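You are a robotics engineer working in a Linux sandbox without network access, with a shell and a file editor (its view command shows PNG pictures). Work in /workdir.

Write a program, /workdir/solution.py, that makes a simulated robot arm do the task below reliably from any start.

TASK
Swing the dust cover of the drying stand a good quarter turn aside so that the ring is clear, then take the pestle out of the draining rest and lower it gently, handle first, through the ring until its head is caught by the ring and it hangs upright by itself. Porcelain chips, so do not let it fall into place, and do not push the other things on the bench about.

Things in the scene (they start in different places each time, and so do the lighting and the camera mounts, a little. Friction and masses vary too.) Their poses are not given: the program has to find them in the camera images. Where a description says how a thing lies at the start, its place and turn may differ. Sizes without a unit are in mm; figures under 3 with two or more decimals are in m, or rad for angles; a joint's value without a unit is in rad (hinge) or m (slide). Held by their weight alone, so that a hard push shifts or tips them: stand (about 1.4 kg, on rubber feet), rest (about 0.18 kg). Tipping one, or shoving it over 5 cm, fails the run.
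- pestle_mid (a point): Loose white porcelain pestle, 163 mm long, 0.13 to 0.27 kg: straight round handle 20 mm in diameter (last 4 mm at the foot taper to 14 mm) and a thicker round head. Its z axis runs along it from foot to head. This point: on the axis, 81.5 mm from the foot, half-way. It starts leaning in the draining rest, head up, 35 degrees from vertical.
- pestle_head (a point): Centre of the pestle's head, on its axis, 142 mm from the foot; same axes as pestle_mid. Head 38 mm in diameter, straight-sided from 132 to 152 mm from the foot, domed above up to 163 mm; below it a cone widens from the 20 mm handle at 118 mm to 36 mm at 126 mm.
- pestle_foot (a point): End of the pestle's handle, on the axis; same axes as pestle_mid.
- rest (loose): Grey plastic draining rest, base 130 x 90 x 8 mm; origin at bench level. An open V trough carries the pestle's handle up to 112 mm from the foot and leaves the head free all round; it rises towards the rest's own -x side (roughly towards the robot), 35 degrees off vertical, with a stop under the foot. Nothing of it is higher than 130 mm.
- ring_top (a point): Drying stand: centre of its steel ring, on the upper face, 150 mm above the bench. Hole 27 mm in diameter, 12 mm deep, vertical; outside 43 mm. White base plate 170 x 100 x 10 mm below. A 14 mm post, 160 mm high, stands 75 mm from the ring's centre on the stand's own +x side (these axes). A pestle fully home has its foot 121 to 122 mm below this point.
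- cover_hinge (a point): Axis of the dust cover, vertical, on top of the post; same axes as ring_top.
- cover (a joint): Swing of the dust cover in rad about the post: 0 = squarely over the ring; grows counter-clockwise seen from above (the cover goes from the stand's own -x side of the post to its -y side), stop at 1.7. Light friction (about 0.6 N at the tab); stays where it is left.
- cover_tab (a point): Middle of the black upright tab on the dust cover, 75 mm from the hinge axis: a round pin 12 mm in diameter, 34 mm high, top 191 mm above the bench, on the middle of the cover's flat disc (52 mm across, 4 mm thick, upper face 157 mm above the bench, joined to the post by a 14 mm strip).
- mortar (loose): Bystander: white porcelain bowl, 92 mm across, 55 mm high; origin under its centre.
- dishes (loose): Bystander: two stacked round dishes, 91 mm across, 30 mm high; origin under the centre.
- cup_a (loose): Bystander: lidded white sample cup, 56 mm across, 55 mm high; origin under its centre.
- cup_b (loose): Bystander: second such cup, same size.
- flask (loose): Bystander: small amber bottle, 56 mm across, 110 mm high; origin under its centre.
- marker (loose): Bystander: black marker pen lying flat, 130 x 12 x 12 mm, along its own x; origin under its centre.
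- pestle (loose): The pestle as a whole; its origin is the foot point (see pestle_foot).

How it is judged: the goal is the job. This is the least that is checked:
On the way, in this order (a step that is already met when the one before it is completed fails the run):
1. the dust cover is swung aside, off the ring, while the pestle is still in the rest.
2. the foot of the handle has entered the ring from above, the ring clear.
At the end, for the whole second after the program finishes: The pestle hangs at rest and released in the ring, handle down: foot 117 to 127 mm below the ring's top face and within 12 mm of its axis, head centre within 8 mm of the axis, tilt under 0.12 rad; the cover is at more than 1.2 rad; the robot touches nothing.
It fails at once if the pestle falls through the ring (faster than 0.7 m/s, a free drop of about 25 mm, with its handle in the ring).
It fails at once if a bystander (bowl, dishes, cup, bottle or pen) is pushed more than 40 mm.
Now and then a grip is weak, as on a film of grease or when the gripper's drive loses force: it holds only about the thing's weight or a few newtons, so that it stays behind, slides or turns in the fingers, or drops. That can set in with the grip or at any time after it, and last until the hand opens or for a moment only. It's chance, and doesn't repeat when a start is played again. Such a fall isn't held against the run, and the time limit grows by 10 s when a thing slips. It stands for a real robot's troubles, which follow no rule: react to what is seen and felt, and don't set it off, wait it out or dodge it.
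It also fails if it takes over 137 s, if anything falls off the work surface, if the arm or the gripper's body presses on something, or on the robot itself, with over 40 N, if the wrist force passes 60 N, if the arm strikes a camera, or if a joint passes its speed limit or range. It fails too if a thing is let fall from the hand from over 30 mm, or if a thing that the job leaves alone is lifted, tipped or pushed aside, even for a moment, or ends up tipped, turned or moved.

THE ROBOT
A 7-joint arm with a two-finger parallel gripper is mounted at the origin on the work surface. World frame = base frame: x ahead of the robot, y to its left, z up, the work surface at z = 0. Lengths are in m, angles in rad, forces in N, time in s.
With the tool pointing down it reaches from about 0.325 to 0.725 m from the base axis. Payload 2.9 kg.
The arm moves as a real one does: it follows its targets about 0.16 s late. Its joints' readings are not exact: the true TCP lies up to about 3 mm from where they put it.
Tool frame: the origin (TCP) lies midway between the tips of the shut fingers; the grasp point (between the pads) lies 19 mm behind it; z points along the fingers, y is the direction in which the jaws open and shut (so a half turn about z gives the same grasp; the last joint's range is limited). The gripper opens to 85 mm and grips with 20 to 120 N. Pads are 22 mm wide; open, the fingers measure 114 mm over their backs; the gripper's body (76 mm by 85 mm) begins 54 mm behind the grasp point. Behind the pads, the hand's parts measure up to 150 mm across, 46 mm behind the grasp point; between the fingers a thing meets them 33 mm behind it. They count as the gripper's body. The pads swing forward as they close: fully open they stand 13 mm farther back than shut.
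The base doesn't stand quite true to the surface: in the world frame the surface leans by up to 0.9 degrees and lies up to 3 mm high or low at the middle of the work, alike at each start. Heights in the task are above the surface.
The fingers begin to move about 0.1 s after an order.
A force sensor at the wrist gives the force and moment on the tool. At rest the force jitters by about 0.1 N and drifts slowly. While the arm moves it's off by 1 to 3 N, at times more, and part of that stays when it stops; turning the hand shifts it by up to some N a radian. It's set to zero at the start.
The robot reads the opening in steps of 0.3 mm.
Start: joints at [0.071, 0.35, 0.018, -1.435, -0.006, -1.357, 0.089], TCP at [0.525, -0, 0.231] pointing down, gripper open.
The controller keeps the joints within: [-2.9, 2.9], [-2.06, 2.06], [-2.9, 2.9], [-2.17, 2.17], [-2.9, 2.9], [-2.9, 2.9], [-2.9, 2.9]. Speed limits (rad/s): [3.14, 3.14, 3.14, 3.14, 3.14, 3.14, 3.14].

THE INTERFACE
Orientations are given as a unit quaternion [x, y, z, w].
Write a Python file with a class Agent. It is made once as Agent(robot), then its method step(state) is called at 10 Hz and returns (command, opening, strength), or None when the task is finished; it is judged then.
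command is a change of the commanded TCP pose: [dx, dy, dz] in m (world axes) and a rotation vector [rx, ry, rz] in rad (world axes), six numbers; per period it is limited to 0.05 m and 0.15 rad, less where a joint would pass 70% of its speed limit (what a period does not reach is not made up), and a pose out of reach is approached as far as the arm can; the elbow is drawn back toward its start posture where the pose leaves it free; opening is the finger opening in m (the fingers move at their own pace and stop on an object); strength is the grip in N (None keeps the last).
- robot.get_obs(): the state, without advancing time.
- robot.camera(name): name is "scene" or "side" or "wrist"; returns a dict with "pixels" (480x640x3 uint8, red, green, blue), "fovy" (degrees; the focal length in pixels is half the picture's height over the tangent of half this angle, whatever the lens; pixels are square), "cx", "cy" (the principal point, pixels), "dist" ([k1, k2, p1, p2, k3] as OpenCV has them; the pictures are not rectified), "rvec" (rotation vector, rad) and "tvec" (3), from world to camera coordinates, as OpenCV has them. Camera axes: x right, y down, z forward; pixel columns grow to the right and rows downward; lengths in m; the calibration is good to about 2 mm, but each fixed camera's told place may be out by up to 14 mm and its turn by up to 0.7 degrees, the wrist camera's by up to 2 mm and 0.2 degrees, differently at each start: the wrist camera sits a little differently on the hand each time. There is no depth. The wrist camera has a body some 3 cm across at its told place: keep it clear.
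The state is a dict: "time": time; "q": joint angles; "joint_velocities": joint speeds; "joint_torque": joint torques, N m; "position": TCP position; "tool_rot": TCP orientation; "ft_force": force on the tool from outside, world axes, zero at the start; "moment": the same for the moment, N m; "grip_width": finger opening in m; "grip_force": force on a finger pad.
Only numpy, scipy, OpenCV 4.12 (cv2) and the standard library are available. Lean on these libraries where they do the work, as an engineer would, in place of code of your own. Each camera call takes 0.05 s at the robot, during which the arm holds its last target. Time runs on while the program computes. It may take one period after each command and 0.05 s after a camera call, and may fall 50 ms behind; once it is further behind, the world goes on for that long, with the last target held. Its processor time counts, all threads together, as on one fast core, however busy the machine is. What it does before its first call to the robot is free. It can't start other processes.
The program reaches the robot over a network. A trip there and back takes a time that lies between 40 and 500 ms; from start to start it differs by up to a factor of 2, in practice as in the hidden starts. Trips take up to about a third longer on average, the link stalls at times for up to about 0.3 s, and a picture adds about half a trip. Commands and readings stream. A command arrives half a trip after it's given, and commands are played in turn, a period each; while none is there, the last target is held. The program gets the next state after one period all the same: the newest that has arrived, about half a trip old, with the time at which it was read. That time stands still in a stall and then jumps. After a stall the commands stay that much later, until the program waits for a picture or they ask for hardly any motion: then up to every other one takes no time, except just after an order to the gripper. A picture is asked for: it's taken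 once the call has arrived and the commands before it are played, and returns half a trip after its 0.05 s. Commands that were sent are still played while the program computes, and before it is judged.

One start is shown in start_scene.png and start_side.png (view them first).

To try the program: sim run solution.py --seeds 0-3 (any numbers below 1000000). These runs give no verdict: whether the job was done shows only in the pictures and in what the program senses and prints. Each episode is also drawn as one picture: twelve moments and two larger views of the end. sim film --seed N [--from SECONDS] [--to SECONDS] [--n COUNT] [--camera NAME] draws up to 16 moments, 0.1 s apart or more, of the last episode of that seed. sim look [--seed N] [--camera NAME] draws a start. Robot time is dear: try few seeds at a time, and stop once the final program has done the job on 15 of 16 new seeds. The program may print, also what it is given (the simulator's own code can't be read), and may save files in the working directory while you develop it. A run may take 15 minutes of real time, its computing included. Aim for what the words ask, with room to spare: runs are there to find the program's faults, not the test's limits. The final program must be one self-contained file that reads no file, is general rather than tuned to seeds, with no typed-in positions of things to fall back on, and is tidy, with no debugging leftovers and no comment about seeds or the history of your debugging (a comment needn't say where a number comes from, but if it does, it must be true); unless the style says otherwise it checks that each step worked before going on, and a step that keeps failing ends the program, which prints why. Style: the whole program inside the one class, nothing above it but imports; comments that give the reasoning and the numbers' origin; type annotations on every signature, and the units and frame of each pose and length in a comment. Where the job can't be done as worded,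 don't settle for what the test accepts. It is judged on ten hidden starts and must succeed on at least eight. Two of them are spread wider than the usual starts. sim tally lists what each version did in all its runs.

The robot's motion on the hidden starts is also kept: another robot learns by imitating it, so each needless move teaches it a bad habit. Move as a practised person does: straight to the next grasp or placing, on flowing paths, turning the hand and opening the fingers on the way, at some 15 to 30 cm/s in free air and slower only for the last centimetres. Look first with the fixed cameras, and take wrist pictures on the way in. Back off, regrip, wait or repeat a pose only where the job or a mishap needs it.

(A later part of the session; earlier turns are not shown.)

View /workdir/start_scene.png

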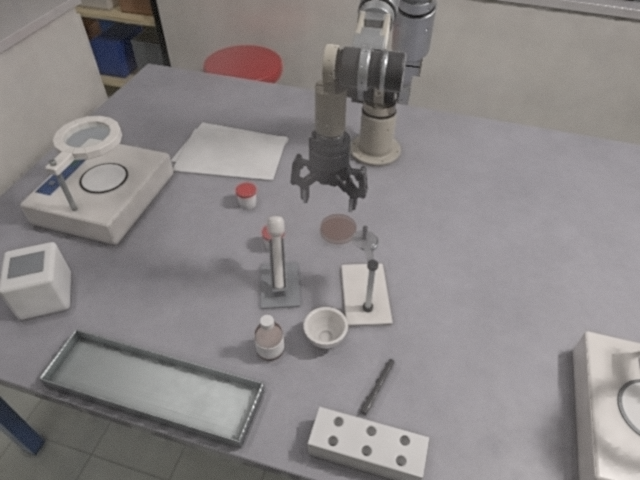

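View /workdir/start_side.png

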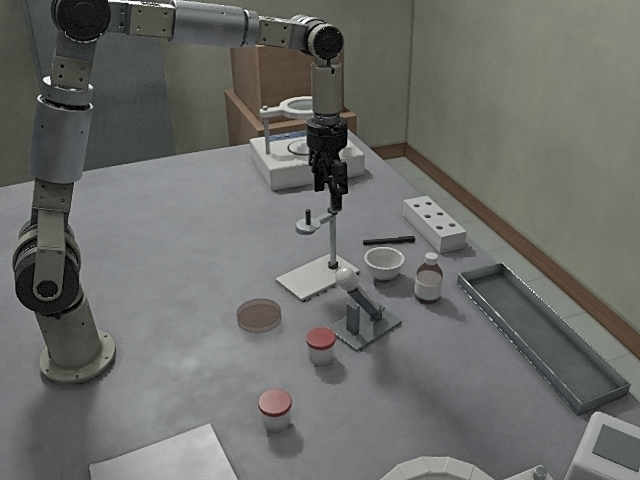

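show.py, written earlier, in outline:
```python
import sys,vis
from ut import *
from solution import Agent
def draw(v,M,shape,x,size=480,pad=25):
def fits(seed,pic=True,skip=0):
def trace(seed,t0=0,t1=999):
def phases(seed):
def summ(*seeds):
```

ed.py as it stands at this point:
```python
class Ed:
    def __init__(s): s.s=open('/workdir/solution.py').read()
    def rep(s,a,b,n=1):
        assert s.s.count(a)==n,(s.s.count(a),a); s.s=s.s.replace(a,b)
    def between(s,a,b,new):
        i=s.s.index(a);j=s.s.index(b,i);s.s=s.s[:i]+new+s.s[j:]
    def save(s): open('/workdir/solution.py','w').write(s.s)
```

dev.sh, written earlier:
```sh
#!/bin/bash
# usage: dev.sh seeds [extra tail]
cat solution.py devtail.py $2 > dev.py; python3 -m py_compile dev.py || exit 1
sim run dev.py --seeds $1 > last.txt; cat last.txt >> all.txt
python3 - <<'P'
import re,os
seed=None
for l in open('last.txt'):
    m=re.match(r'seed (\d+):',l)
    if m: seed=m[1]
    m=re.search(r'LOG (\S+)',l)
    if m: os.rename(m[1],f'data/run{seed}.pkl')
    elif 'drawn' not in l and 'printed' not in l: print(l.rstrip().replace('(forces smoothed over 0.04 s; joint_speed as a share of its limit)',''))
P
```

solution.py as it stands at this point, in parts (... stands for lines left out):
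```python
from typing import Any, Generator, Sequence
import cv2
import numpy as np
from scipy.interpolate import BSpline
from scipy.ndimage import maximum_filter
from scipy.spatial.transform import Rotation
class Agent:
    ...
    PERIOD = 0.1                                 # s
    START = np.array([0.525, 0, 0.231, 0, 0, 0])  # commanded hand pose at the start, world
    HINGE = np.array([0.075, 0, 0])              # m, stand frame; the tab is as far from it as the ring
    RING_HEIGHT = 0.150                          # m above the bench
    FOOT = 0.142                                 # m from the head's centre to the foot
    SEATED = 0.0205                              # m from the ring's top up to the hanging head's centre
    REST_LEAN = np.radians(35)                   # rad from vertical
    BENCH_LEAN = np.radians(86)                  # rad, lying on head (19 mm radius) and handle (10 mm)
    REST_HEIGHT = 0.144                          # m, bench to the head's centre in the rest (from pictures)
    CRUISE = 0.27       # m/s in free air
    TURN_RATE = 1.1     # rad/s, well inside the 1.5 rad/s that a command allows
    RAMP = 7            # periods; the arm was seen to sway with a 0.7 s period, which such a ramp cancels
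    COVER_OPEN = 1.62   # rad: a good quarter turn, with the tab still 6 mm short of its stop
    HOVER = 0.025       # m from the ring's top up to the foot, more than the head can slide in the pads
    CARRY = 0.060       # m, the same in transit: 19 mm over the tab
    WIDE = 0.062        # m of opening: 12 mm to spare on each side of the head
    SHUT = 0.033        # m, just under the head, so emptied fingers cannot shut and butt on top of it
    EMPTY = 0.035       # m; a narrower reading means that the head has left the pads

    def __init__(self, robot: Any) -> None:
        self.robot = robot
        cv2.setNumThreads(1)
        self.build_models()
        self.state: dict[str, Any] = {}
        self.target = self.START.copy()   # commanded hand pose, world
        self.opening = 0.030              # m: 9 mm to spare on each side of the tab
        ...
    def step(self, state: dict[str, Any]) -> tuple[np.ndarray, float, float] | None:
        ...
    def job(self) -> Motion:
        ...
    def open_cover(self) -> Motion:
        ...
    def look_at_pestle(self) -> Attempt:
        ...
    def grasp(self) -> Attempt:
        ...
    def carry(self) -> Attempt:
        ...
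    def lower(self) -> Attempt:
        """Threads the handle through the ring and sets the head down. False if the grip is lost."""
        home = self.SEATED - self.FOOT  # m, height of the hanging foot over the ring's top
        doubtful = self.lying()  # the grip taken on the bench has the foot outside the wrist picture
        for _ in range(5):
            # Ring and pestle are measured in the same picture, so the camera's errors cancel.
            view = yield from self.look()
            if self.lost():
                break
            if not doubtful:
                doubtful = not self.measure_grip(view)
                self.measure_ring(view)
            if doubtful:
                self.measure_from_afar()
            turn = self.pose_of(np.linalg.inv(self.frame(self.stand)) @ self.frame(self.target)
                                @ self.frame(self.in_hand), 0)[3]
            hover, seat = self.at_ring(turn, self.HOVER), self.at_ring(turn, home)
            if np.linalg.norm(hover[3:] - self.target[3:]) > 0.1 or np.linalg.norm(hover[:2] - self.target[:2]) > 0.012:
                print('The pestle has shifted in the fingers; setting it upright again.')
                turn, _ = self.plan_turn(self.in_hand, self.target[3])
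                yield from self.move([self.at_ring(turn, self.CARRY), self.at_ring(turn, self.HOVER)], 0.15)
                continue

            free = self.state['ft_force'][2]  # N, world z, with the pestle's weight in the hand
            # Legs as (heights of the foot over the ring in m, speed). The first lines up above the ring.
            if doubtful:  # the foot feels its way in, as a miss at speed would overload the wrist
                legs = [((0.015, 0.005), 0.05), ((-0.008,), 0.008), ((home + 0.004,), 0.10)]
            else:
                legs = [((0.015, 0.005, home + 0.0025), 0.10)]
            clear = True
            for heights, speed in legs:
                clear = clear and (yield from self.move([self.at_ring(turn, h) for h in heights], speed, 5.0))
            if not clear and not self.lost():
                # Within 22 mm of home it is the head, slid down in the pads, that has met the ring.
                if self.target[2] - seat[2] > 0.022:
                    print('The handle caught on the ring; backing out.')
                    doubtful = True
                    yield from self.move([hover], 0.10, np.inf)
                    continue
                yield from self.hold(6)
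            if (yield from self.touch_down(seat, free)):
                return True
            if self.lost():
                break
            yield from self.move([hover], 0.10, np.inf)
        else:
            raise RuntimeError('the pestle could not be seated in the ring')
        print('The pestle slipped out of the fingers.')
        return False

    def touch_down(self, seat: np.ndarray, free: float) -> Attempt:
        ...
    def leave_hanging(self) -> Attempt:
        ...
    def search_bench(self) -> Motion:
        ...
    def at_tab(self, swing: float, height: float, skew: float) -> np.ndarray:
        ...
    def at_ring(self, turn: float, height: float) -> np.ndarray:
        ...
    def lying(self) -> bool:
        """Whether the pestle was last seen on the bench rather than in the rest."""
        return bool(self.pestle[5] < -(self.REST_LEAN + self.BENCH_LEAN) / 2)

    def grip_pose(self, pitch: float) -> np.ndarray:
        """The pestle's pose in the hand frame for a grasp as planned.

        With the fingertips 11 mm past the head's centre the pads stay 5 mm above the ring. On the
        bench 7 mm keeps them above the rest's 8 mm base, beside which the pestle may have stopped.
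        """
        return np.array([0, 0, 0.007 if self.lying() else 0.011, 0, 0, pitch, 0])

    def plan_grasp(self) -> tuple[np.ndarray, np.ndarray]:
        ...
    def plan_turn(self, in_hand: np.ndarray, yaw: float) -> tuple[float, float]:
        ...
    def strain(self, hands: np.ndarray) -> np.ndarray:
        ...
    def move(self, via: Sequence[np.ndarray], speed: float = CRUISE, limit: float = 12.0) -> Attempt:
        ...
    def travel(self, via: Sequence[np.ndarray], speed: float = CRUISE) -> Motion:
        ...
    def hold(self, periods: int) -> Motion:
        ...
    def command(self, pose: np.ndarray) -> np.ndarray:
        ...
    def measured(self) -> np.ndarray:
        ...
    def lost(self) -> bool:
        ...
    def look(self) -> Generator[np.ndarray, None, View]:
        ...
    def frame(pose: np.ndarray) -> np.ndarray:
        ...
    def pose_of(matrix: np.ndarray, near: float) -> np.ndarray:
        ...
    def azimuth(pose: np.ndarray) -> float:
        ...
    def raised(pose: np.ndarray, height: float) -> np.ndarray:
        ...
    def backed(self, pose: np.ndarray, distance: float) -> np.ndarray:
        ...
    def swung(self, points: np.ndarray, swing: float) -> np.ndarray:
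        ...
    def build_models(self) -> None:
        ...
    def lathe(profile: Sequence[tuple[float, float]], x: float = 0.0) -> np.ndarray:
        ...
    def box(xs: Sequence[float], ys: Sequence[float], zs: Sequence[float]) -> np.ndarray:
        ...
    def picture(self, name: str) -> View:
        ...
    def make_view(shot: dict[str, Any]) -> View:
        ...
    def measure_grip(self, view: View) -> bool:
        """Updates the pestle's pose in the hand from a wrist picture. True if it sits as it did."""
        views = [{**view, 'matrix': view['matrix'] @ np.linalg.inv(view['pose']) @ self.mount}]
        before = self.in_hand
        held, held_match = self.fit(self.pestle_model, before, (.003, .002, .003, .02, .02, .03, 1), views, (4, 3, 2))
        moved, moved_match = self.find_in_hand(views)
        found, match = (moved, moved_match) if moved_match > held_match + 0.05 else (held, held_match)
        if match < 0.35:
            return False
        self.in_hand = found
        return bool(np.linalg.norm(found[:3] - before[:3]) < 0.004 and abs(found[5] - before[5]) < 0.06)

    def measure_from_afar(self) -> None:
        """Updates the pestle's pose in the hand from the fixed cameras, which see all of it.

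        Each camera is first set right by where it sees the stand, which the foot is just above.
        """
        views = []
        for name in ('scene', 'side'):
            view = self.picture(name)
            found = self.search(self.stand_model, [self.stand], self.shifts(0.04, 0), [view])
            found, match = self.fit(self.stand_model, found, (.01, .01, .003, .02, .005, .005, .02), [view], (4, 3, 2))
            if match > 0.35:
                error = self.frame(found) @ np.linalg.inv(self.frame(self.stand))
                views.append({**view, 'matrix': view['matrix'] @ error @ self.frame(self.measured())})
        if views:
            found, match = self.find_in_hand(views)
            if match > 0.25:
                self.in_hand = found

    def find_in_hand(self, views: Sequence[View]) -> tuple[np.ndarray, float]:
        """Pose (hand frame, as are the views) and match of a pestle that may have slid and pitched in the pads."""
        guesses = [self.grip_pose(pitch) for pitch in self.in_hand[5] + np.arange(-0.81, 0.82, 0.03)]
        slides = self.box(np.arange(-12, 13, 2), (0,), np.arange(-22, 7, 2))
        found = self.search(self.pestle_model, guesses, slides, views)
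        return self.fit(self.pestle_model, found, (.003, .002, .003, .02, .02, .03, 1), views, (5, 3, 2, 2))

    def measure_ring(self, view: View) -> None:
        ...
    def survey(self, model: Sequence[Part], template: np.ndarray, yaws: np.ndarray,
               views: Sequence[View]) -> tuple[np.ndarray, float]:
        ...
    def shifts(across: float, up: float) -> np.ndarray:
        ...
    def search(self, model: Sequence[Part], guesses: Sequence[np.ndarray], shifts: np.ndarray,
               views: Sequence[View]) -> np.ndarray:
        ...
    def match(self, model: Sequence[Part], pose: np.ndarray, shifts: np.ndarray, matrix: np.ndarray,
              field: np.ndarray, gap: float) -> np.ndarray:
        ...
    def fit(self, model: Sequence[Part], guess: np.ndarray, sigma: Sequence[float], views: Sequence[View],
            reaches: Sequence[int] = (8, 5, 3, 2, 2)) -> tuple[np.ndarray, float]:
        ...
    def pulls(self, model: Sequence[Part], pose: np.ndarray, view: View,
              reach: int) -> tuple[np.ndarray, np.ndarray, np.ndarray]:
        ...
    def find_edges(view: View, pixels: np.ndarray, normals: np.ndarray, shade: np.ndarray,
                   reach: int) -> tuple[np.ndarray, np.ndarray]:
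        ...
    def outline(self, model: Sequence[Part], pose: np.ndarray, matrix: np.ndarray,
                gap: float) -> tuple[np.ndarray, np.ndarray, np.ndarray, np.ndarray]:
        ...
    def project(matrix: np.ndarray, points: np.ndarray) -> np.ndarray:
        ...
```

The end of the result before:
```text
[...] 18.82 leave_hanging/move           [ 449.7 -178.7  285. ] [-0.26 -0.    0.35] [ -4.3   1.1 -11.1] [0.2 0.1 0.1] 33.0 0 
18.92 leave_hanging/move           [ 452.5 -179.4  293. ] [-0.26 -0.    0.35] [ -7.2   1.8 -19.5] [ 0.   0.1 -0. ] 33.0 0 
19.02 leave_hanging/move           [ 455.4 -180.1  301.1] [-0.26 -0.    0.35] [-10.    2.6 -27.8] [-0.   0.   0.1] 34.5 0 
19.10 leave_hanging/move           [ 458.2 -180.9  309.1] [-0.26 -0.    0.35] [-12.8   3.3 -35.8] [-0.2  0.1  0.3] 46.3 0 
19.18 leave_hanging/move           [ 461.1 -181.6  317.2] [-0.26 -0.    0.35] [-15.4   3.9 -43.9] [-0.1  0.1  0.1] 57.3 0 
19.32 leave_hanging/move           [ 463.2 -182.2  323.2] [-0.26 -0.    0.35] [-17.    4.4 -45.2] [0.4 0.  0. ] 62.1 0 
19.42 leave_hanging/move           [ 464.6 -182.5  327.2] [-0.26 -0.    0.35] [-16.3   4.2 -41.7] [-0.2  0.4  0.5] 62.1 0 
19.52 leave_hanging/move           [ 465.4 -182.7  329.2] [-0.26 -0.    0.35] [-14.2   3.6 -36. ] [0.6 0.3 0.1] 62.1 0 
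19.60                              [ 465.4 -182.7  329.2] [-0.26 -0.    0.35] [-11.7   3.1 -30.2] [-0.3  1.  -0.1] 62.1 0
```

```bash
cd /workdir; python3 show.py fits 8 1 4; python3 - <<'E'
from show import *
for s in range(10):
    L,P,F=load(f'data/run{s}.pkl')
    print(s,[(np.round(f[4][:3]*1e3,1).tolist(),round(f[4][5],3),round(f[5],2)) for f in F if f[0] in('measure_grip','find_in_hand')][:4])
E
```

View /workdir/m.png

```text
  9.3 look_at_pestle  0.80 [455.6 222.9 142.5] [-0.264 -0.    -0.603  0.   ] d [-1.8 -0.  -1.5]
 11.6 measure_grip    0.76 [ 1.2  1.  12.3] [-0.001 -0.004 -0.352  0.   ] d [1.2 1.  1.3]
 11.6 find_in_hand    0.65 [-1.5  0.5  4. ] [ 0.001 -0.007 -0.374  0.   ] d [0.5 0.5 1. ]
 15.0 measure_grip    0.58 [ 1.   0.7 11.5] [-0.003 -0.007 -0.343  0.   ] d [-0.2 -0.2 -0.8]
 15.0 find_in_hand    0.63 [-0.3  0.7 10.2] [-0.009 -0.013 -0.264  0.   ] d [1.7 0.7 3.2]
 15.0 measure_ring    0.40 [ 452.3 -175.5  142.4] [ 0.249  0.011 -0.006  1.632] d [ 0.8  0.6 -0.7]
 15.6 measure_from_afar 0.80 [ 463.8 -181.   141.9] [ 0.248  0.009 -0.008  1.62 ] d [-0.5 -1.5 -0.5]
 16.1 measure_from_afar 0.74 [ 447.7 -195.8  144.3] [ 0.256  0.008 -0.003  1.646] d [-0.7 -0.3  1.9]
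 16.1 find_in_hand    0.70 [ 2.   2.9 12.4] [ 0.004  0.01  -0.351  0.   ] d [ 2.   2.9 -0.6]
 16.1 find_in_hand    0.70 [ 2.   2.9 12.4] [ 0.004  0.01  -0.351  0.   ] d [ 2.   2.9 -0.6]
 20.2 leave_hanging   0.55 [ 451.3 -175.5  161.4] [ 0.249  0.019 -0.002  0.   ] d [-1.  -0.  -1.5]
0 [([0.8, 0.0, 13.4], np.float64(-0.347), 0.72), ([0.7, -0.0, 13.1], np.float64(-0.348), 0.7), ([-0.1, 0.3, 12.0], np.float64(-0.34), 0.61), ([-0.1, 0.3, 11.9], np.float64(-0.341), 0.6)]
1 [([0.2, 1.5, 11.5], np.float64(-0.349), 0.77), ([-0.1, 1.4, 11.0], np.float64(-0.352), 0.78), ([0.5, 1.6, 11.7], np.float64(-0.346), 0.73), ([0.4, 1.5, 11.3], np.float64(-0.349), 0.72)]
2 [([2.2, 0.2, 14.4], np.float64(-0.349), 0.75), ([2.2, 0.2, 14.5], np.float64(-0.349), 0.76), ([-0.3, -0.3, 11.7], np.float64(-0.353), 0.75), ([0.4, 0.2, 14.2], np.float64(-0.348), 0.75)]
3 [([-0.4, 0.4, 12.7], np.float64(-0.352), 0.75), ([-0.4, 0.3, 12.7], np.float64(-0.353), 0.75), ([0.2, 2.0, 8.4], np.float64(1.161), 0.55), ([0.2, 2.0, 8.4], np.float64(1.161), 0.55)]
4 [([1.1, 0.5, 13.0], np.float64(-0.262), 0.75), ([1.1, 0.5, 13.0], np.float64(-0.262), 0.75), ([6.6, -1.3, 5.8], np.float64(-1.267), 0.4), ([6.6, -1.3, 5.8], np.float64(-1.267), 0.4)]
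5 [([-0.1, -0.5, 11.8], np.float64(-0.355), 0.7), ([0.6, -0.0, 14.2], np.float64(-0.349), 0.7), ([-4.1, -1.0, 5.2], np.float64(-1.09), 0.63), ([-4.1, -1.0, 5.2], np.float64(-1.09), 0.63)]
6 [([2.7, -0.2, 14.9], np.float64(-0.348), 0.73), ([2.6, -0.3, 14.7], np.float64(-0.349), 0.75), ([2.8, -0.1, 15.2], np.float64(-0.342), 0.68), ([2.7, -0.2, 15.1], np.float64(-0.343), 0.68)]
7 [([-1.4, 0.5, 9.9], np.float64(-0.09), 0.79), ([-1.7, 0.3, 9.3], np.float64(-0.092), 0.78), ([-0.8, 0.8, 11.2], np.float64(-0.089), 0.72), ([-1.4, 0.5, 9.1], np.float64(-0.091), 0.64)]
8 [([1.2, 1.0, 12.3], np.float64(-0.352), 0.76), ([-1.5, 0.5, 4.0], np.float64(-0.374), 0.65), ([1.0, 0.7, 11.5], np.float64(-0.343), 0.58), ([-0.3, 0.7, 10.2], np.float64(-0.264), 0.63)]
9 [([-0.7, -0.2, 12.6], np.float64(-0.353), 0.73), ([-0.7, -0.3, 12.5], np.float64(-0.354), 0.73), ([-0.6, -0.1, 12.4], np.float64(-0.351), 0.6), ([-0.5, 0.8, 13.8], np.float64(-0.352), 0.65)]
```

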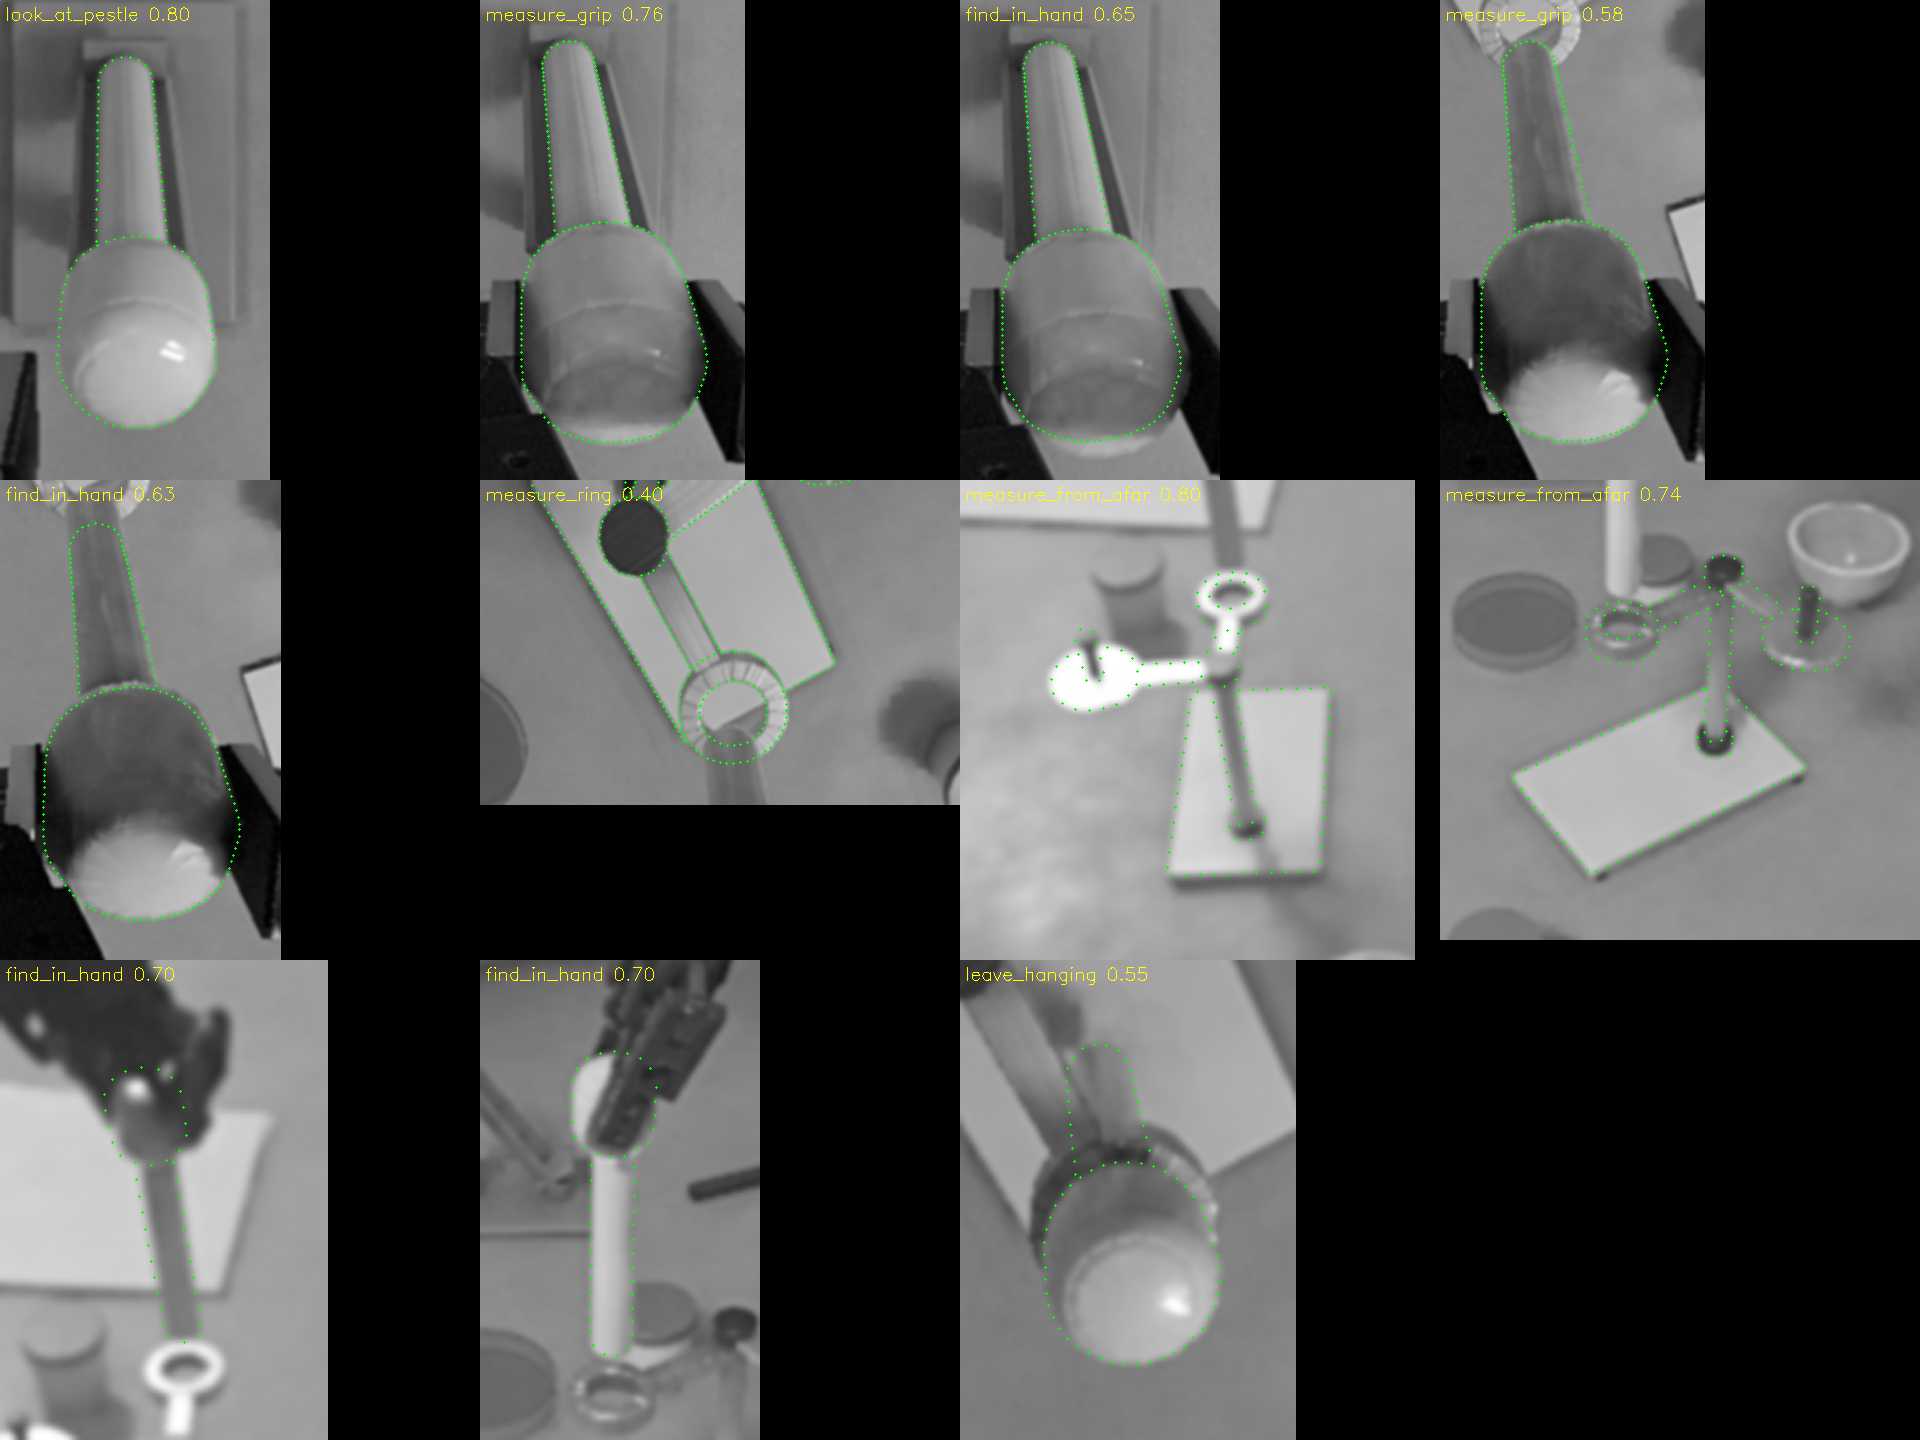

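```bash
cd /workdir; python3 - <<'E'
from ed import Ed
e=Ed()
e.rep("""            if not doubtful:
                doubtful = not self.measure_grip(view)
                self.measure_ring(view)
            if doubtful:
                self.measure_from_afar()
""","""            if doubtful:
                self.measure_from_afar()
            else:
                grasped = self.in_hand
                seen = self.measure_grip(view)
                self.measure_ring(view)
                if not (seen and self.sits_as(grasped)):
                    # Seen almost end on, a turn in the pads is hard to judge; the fixed cameras decide.
                    doubtful = not (self.measure_from_afar() and self.sits_as(grasped))
                    if not doubtful:
                        self.in_hand = grasped
""")
e.rep("from a wrist picture. True if it sits as it did.","from a wrist picture. False if it is not made out.")
e.between("        before = self.in_hand\n        held","    def measure_from_afar",'''        held, held_match = self.fit(self.pestle_model, self.in_hand, self.GRIP_SIGMA, views, (4, 3, 2))
        moved, moved_match = self.find_in_hand(views)
        if max(held_match, moved_match) < 0.35:
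            return False
        self.in_hand = moved if moved_match > held_match + 0.03 else held
        return True

    def sits_as(self, before: np.ndarray) -> bool:
        """Whether the pestle is within 4 mm and 0.035 rad (5 mm at the foot) of a pose in the hand frame."""
        x, _, z, _, _, pitch, _ = self.in_hand - before
        return bool(np.hypot(x, z) < 0.004 and abs(pitch) < 0.035)

''')
e.rep("def measure_from_afar(self) -> None:","def measure_from_afar(self) -> bool:")
e.rep("from the fixed cameras, which see all of it.\n","from the fixed cameras. False if it is not made out.\n")
e.rep("""        if views:
            found, match = self.find_in_hand(views)
            if match > 0.25:
                self.in_hand = found
""","""        found, match = self.find_in_hand(views) if views else (self.in_hand, 0.0)
        if match > 0.25:
            self.in_hand = found
        return match > 0.25
""")
e.rep("found, (.003, .002, .003, .02, .02, .03, 1), views, (5, 3, 2, 2))","found, self.GRIP_SIGMA, views, (5, 3, 2, 2))")
e.rep("""has left the pads
""","""has left the pads
    GRIP_SIGMA = (.003, .002, .003, .02, .02, .03, 1)  # m and rad: leeway of a fit in the hand frame
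""")
e.rep("With the fingertips 11 mm past the head's centre the pads stay 5 mm above","With the fingertips 10 mm past the head's centre the pads stay 6 mm above")
e.rep("else 0.011","else 0.010")
e.save()
E
./dev.sh 10-21; python3 show.py summ 10 11 12 13 14 15 16 17 18 19 20 21
cat > t6.py <<'E'
from show import *
import collections
res=collections.defaultdict(list)
for s in map(int,sys.argv[1:]):
    L,P,F=load(f'data/run{s}.pkl')
    g=[f for f in F if f[0]=='measure_grip']
    if len(g)<2: continue
    v=A.make_view(P[g[1][2]][0]);v['scale']=1.;v['matrix']=g[1][3];v['pose']=np.eye(4);A.mount=np.eye(4)
    A.pestle=np.array([0,0,0,0,0,-.6,0]);true=g[0][4]
    for dp,dz in ((0,0),(.05,0),(-.05,0),(.1,0),(-.1,0),(-.2,0),(-.4,0),(0,.005),(0,.01),(0,.018)):
        b=true+np.array([np.sin(true[5])*dz,0,dz*np.cos(true[5]),0,0,dp,0]);A.in_hand=b
        ok=A.measure_grip(v) and A.sits_as(b)
        err=np.linalg.norm(((A.frame(A.in_hand)-A.frame(true))@[0,0,-.142,1])[:3])
        res[dp,dz].append('%s%.0f'%('A' if ok else 'd',err*1e3))
for k,r in res.items(): print(k,' '.join(r))
E
python3 t6.py 0 1 6 7 8 9 10 11 12 13 14 15 16 17 18 19 20 21
```

```text
seed 10: ran (22.19 s, 0.57 s of it while the program computed)
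  peaks : {'wrist_N': 5.93, 'joint_speed': 0.49}
    Done: the pestle hangs in the ring.
seed 11: ran (23.35 s, 0.57 s of it while the program computed)
  peaks : {'wrist_N': 12.13, 'joint_speed': 0.45}
    Done: the pestle hangs in the ring.
seed 12: ran (23.75 s, 0.5 s of it while the program computed)
  peaks : {'wrist_N': 7.58, 'joint_speed': 0.35}
    Done: the pestle hangs in the ring.
seed 13: ran (20.99 s, 0.53 s of it while the program computed)
  peaks : {'wrist_N': 4.85, 'joint_speed': 0.31}
    Done: the pestle hangs in the ring.
seed 14: ran (21.33 s, 0.52 s of it while the program computed)
  peaks : {'wrist_N': 6.17, 'joint_speed': 0.27}
    Done: the pestle hangs in the ring.
seed 15: ran (23.27 s, 0.53 s of it while the program computed)
  peaks : {'wrist_N': 2.24, 'joint_speed': 0.31}
    Done: the pestle hangs in the ring.
seed 16: ran (23.68 s, 0.55 s of it while the program computed)
  peaks : {'wrist_N': 10.47, 'joint_speed': 0.32}
    Done: the pestle hangs in the ring.
seed 17: ran (22.95 s, 0.54 s of it while the program computed)
  peaks : {'wrist_N': 5.52, 'joint_speed': 0.4}
    Done: the pestle hangs in the ring.
seed 18: ran (20.92 s, 0.53 s of it while the program computed)
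  peaks : {'wrist_N': 6.76, 'joint_speed': 0.29}
    Done: the pestle hangs in the ring.
seed 19: ran (22.86 s, 0.54 s of it while the program computed)
  peaks : {'wrist_N': 7.83, 'joint_speed': 0.31}
    Done: the pestle hangs in the ring.
seed 20: ran (22.45 s, 0.47 s of it while the program computed)
  peaks : {'wrist_N': 10.41, 'joint_speed': 0.36}
    Done: the pestle hangs in the ring.
seed 21: ran (21.34 s, 0.53 s of it while the program computed)
  peaks : {'wrist_N': 3.77, 'joint_speed': 0.58}
    Done: the pestle hangs in the ring.
12 run
10 0.78 0.63 0.88 0.75 0.82 0.74 0.73 0.64 0.64 0.79 0.65 | cov 1.59 F 5 3 2 6 contact +0.9[-1.2 -0.8  6.8] inh[ 0.  0.  1. -2.] pitch -0.18 q4 -2.15 -0.74 waits 1
11 0.86 0.59 0.90 0.76 0.86 0.81 0.81 0.62 0.62 0.69 0.57 | cov 1.59 F 3 3 4 12 contact +0.2[-2.8  1.5 13.9] inh[0. 0. 0. 1.] pitch -0.18 q4 -1.77 -0.79 waits 0
12 0.80 0.66 0.84 0.74 0.84 0.75 0.76 0.62 0.53 0.49 0.53 | cov 1.58 F 2 6 2 8 contact -0.5[-2.6 -1.9  7.8] inh[-0. -0. -0. -4.] pitch -0.35 q4 -1.95 -0.74 waits 0
13 0.76 0.62 0.82 0.69 0.77 0.75 0.75 0.61 0.59 0.49 0.70 | cov 1.60 F 2 4 3 5 contact +0.7[ 0.4 -0.3  6.4] inh[-0. -0. -1.  1.] pitch -0.35 q4 -2.02 -0.75 waits 0
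14 0.74 0.63 0.84 0.74 0.82 0.69 0.68 0.58 0.56 0.71 0.70 | cov 1.61 F 3 6 3 2 contact -0.6[ 0.  -0.9  1.1] inh[1. 0. 3. 2.] pitch -0.27 q4 -1.48 -0.82 waits 2
15 0.78 0.62 0.77 0.74 0.79 0.74 0.74 0.58 0.61 0.64 0.73 0.80 0.62 0.62 0.68 | cov 1.60 F 2 3 2 2 contact +1.3[-1.1 -0.4  2.1] inh[1. 0. 2. 2.] pitch -0.35 q4 -1.84 -0.83 waits 0
16 0.81 0.65 0.84 0.73 0.82 0.75 0.72 0.63 0.64 0.66 0.69 | cov 1.55 F 2 11 3 7 contact -0.4[ 0.2 -0.5  9.3] inh[-0. -0. -1. -0.] pitch -0.35 q4 -1.74 -1.13 waits 1
17 0.76 0.65 0.81 0.71 0.82 0.74 0.75 0.64 0.66 0.59 0.59 | cov 1.64 F 3 3 2 6 contact +1.4[-2.3  0.   5.4] inh[-0. -0. -1. -8.] pitch -0.35 q4 -2.07 -1.03 waits 0
18 0.81 0.68 0.85 0.74 0.79 0.74 0.73 0.55 0.56 0.65 0.68 | cov 1.57 F 2 7 3 7 contact +1.0[ 1.  -0.6  7.8] inh[ 0.  0.  0. -1.] pitch -0.35 q4 -1.91 -1.00 waits 0
19 0.86 0.69 0.85 0.72 0.79 0.74 0.72 0.56 0.62 0.65 0.81 0.78 0.67 0.67 0.72 | cov 1.56 F 2 8 4 5 contact +1.4[-0.7 -0.8  7.6] inh[-0.  0. -1. 15.] pitch -0.35 q4 -1.74 -1.00 waits 0
20 0.81 0.62 0.87 0.76 0.86 0.75 0.74 0.73 0.73 0.68 0.62 | cov 1.59 F 2 9 7 11 contact +1.5[ 4.5  2.1 10.4] inh[ 0.  0.  2. 11.] pitch -0.35 q4 -1.84 -1.20 waits 0
21 0.78 0.74 0.79 0.69 0.79 0.75 0.74 0.61 0.53 0.76 0.58 | cov 1.62 F 3 4 3 3 contact +0.2[-2.3 -0.4  4.1] inh[1. 0. 0. 0.] pitch -0.09 q4 -1.82 -0.76 waits 0
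(0, 0) A0 A0 A1 A1 d14 A0 A1 A1 A0 A2 A3 d6 A1 A1 A1 d11 A2 A1
(0.05, 0) d0 d0 A5 d2 A12 d0 A6 A10 A4 A7 d5 A5 A11 d1 A3 A10 A5 d1
(-0.05, 0) A2 A2 d1 d2 d2 d2 A4 d1 d0 d2 d3 d2 d11 d1 d1 d11 d2 d3
(0.1, 0) d3 d3 d8 d1 A15 d0 A8 A11 d7 A10 d5 d7 A12 d1 A13 A13 d6 A15
(-0.1, 0) d0 d1 d1 d1 d2 d0 A12 d1 d100 d2 d4 d3 d11 d1 d1 d11 d2 d2
(-0.2, 0) d0 d1 d1 d1 d2 d0 d2 d10 d2 d2 d5 d3 d11 d1 d1 d11 d2 d83
(-0.4, 0) d0 d1 d1 d1 d2 d0 d2 d1 d2 d2 d4 d3 d11 d1 d1 d11 d2 d2
(0, 0.005) d0 d1 d1 d1 d14 d0 d1 d5 A4 d2 A3 d6 d10 d1 d1 d11 A2 d85
(0, 0.01) d0 d1 d1 d1 d14 d0 d1 d5 d101 d2 d5 d6 d10 d1 d1 d11 d2 d85
(0, 0.018) d0 d1 d1 d1 d14 d0 d1 d5 d101 d2 d5 d6 d10 d1 d1 d11 d2 d85
```

```bash
cd /workdir; python3 - <<'E'
from show import *
D=[]
for s in range(22):
    L,P,F=load(f'data/run{s}.pkl')
    for l in L:
        st=l[0];z=R.from_quat(st['tool_rot']).apply([0,0,-1]);D.append((np.linalg.norm(st['position']+.313*z-[0,0,.228]),st['q'][3]))
    h=[l[0] for l in L if l[3].startswith(('carry','lower'))][2:]
    if s>=9: print(s,'grip N %.0f..%.0f'%(min(x['grip_force'] for x in h),max(x['grip_force'] for x in h)),'w %.1f..%.1f'%(1e3*min(x['grip_width'] for x in h),1e3*max(x['grip_width'] for x in h)),end=' | ')
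D=np.array(D);print()
for lo in (.37,.38,.39,.40,.41,.42,.44,.72,.74,.75,.76):
    m=(D[:,0]>lo)&(D[:,0]<lo+.01)
    if m.any(): print(lo,m.sum(),D[m,1].min().round(2),D[m,1].max().round(2))
E
for m in 0.05 0.07; do sed -i "s/held_match + 0.0[0-9]/held_match + $m/" solution.py; echo margin $m; python3 t6.py 0 1 6 7 8 9 10 11 12 13 14 15 16 17 18 19 20 21 | sed -n '1p;3p;5,6p;8,9p'; done
```

```text
9 grip N 26..27 w 37.1..37.1 | 10 grip N 27..27 w 37.1..37.1 | 11 grip N 27..27 w 37.1..37.1 | 12 grip N 26..27 w 36.8..37.1 | 13 grip N 26..26 w 37.1..37.1 | 14 grip N 27..27 w 37.1..37.1 | 15 grip N 26..27 w 37.1..37.1 | 16 grip N 27..28 w 37.1..37.1 | 17 grip N 27..27 w 37.1..37.1 | 18 grip N 27..27 w 37.1..37.1 | 19 grip N 18..31 w 36.8..37.1 | 20 grip N 26..27 w 37.1..37.1 | 21 grip N 27..27 w 37.1..37.1 | 
0.39 14 -2.11 -2.1
0.4 9 -2.1 -2.08
0.41 26 -2.15 -2.01
0.42 19 -2.15 -1.99
0.44 52 -2.12 -1.86
0.72 86 -1.02 -0.91
0.74 75 -0.94 -0.79
0.75 45 -0.87 -0.74
0.76 5 -0.8 -0.76
margin 0.05
(0, 0) A0 A0 A1 A1 d14 A0 A1 A1 A0 A2 A3 A2 A1 A1 A1 d11 A2 A1
(-0.05, 0) A2 A2 d1 d2 A3 d2 A4 d1 d0 d2 d3 d2 d11 d1 A4 d11 d2 d3
(-0.1, 0) d0 d1 d1 d1 d2 d0 A12 d1 d100 d2 d4 d3 d11 d1 d1 d11 d2 d2
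(-0.2, 0) d0 d1 d1 d1 d2 d0 d2 d10 d2 d2 d5 d3 d11 d1 d1 d11 d2 d83
(0, 0.005) d0 d1 d1 d1 d14 d0 d1 d5 A4 d2 A3 d6 d10 d1 d1 d11 A2 d85
(0, 0.01) d0 d1 d1 d1 d14 d0 d1 d5 d101 d2 d5 d6 d10 d1 d1 d11 d2 d85
margin 0.07
(0, 0) A0 A0 A1 A1 d14 A0 A1 A1 A0 A2 A3 A2 A1 A1 A1 A3 A2 A1
(-0.05, 0) A2 A2 d1 d2 A3 d2 A4 d1 d0 d2 d3 d2 d11 A4 A4 d11 d2 d3
(-0.1, 0) d0 d1 d1 d1 d2 d0 A12 d1 d100 d2 d4 d3 d11 d1 d1 d11 d2 A12
(-0.2, 0) d0 d1 d1 d1 d2 d0 d2 d10 d2 d2 d5 d3 d11 d1 d1 d11 d2 d83
(0, 0.005) d0 d1 d1 d1 d14 d0 d1 d5 A4 d2 A3 d6 d10 d1 d1 d11 A2 A5
(0, 0.01) d0 d1 d1 d1 d14 d0 d1 d5 d101 d2 d5 d6 d10 d1 d1 d11 d2 d85
```

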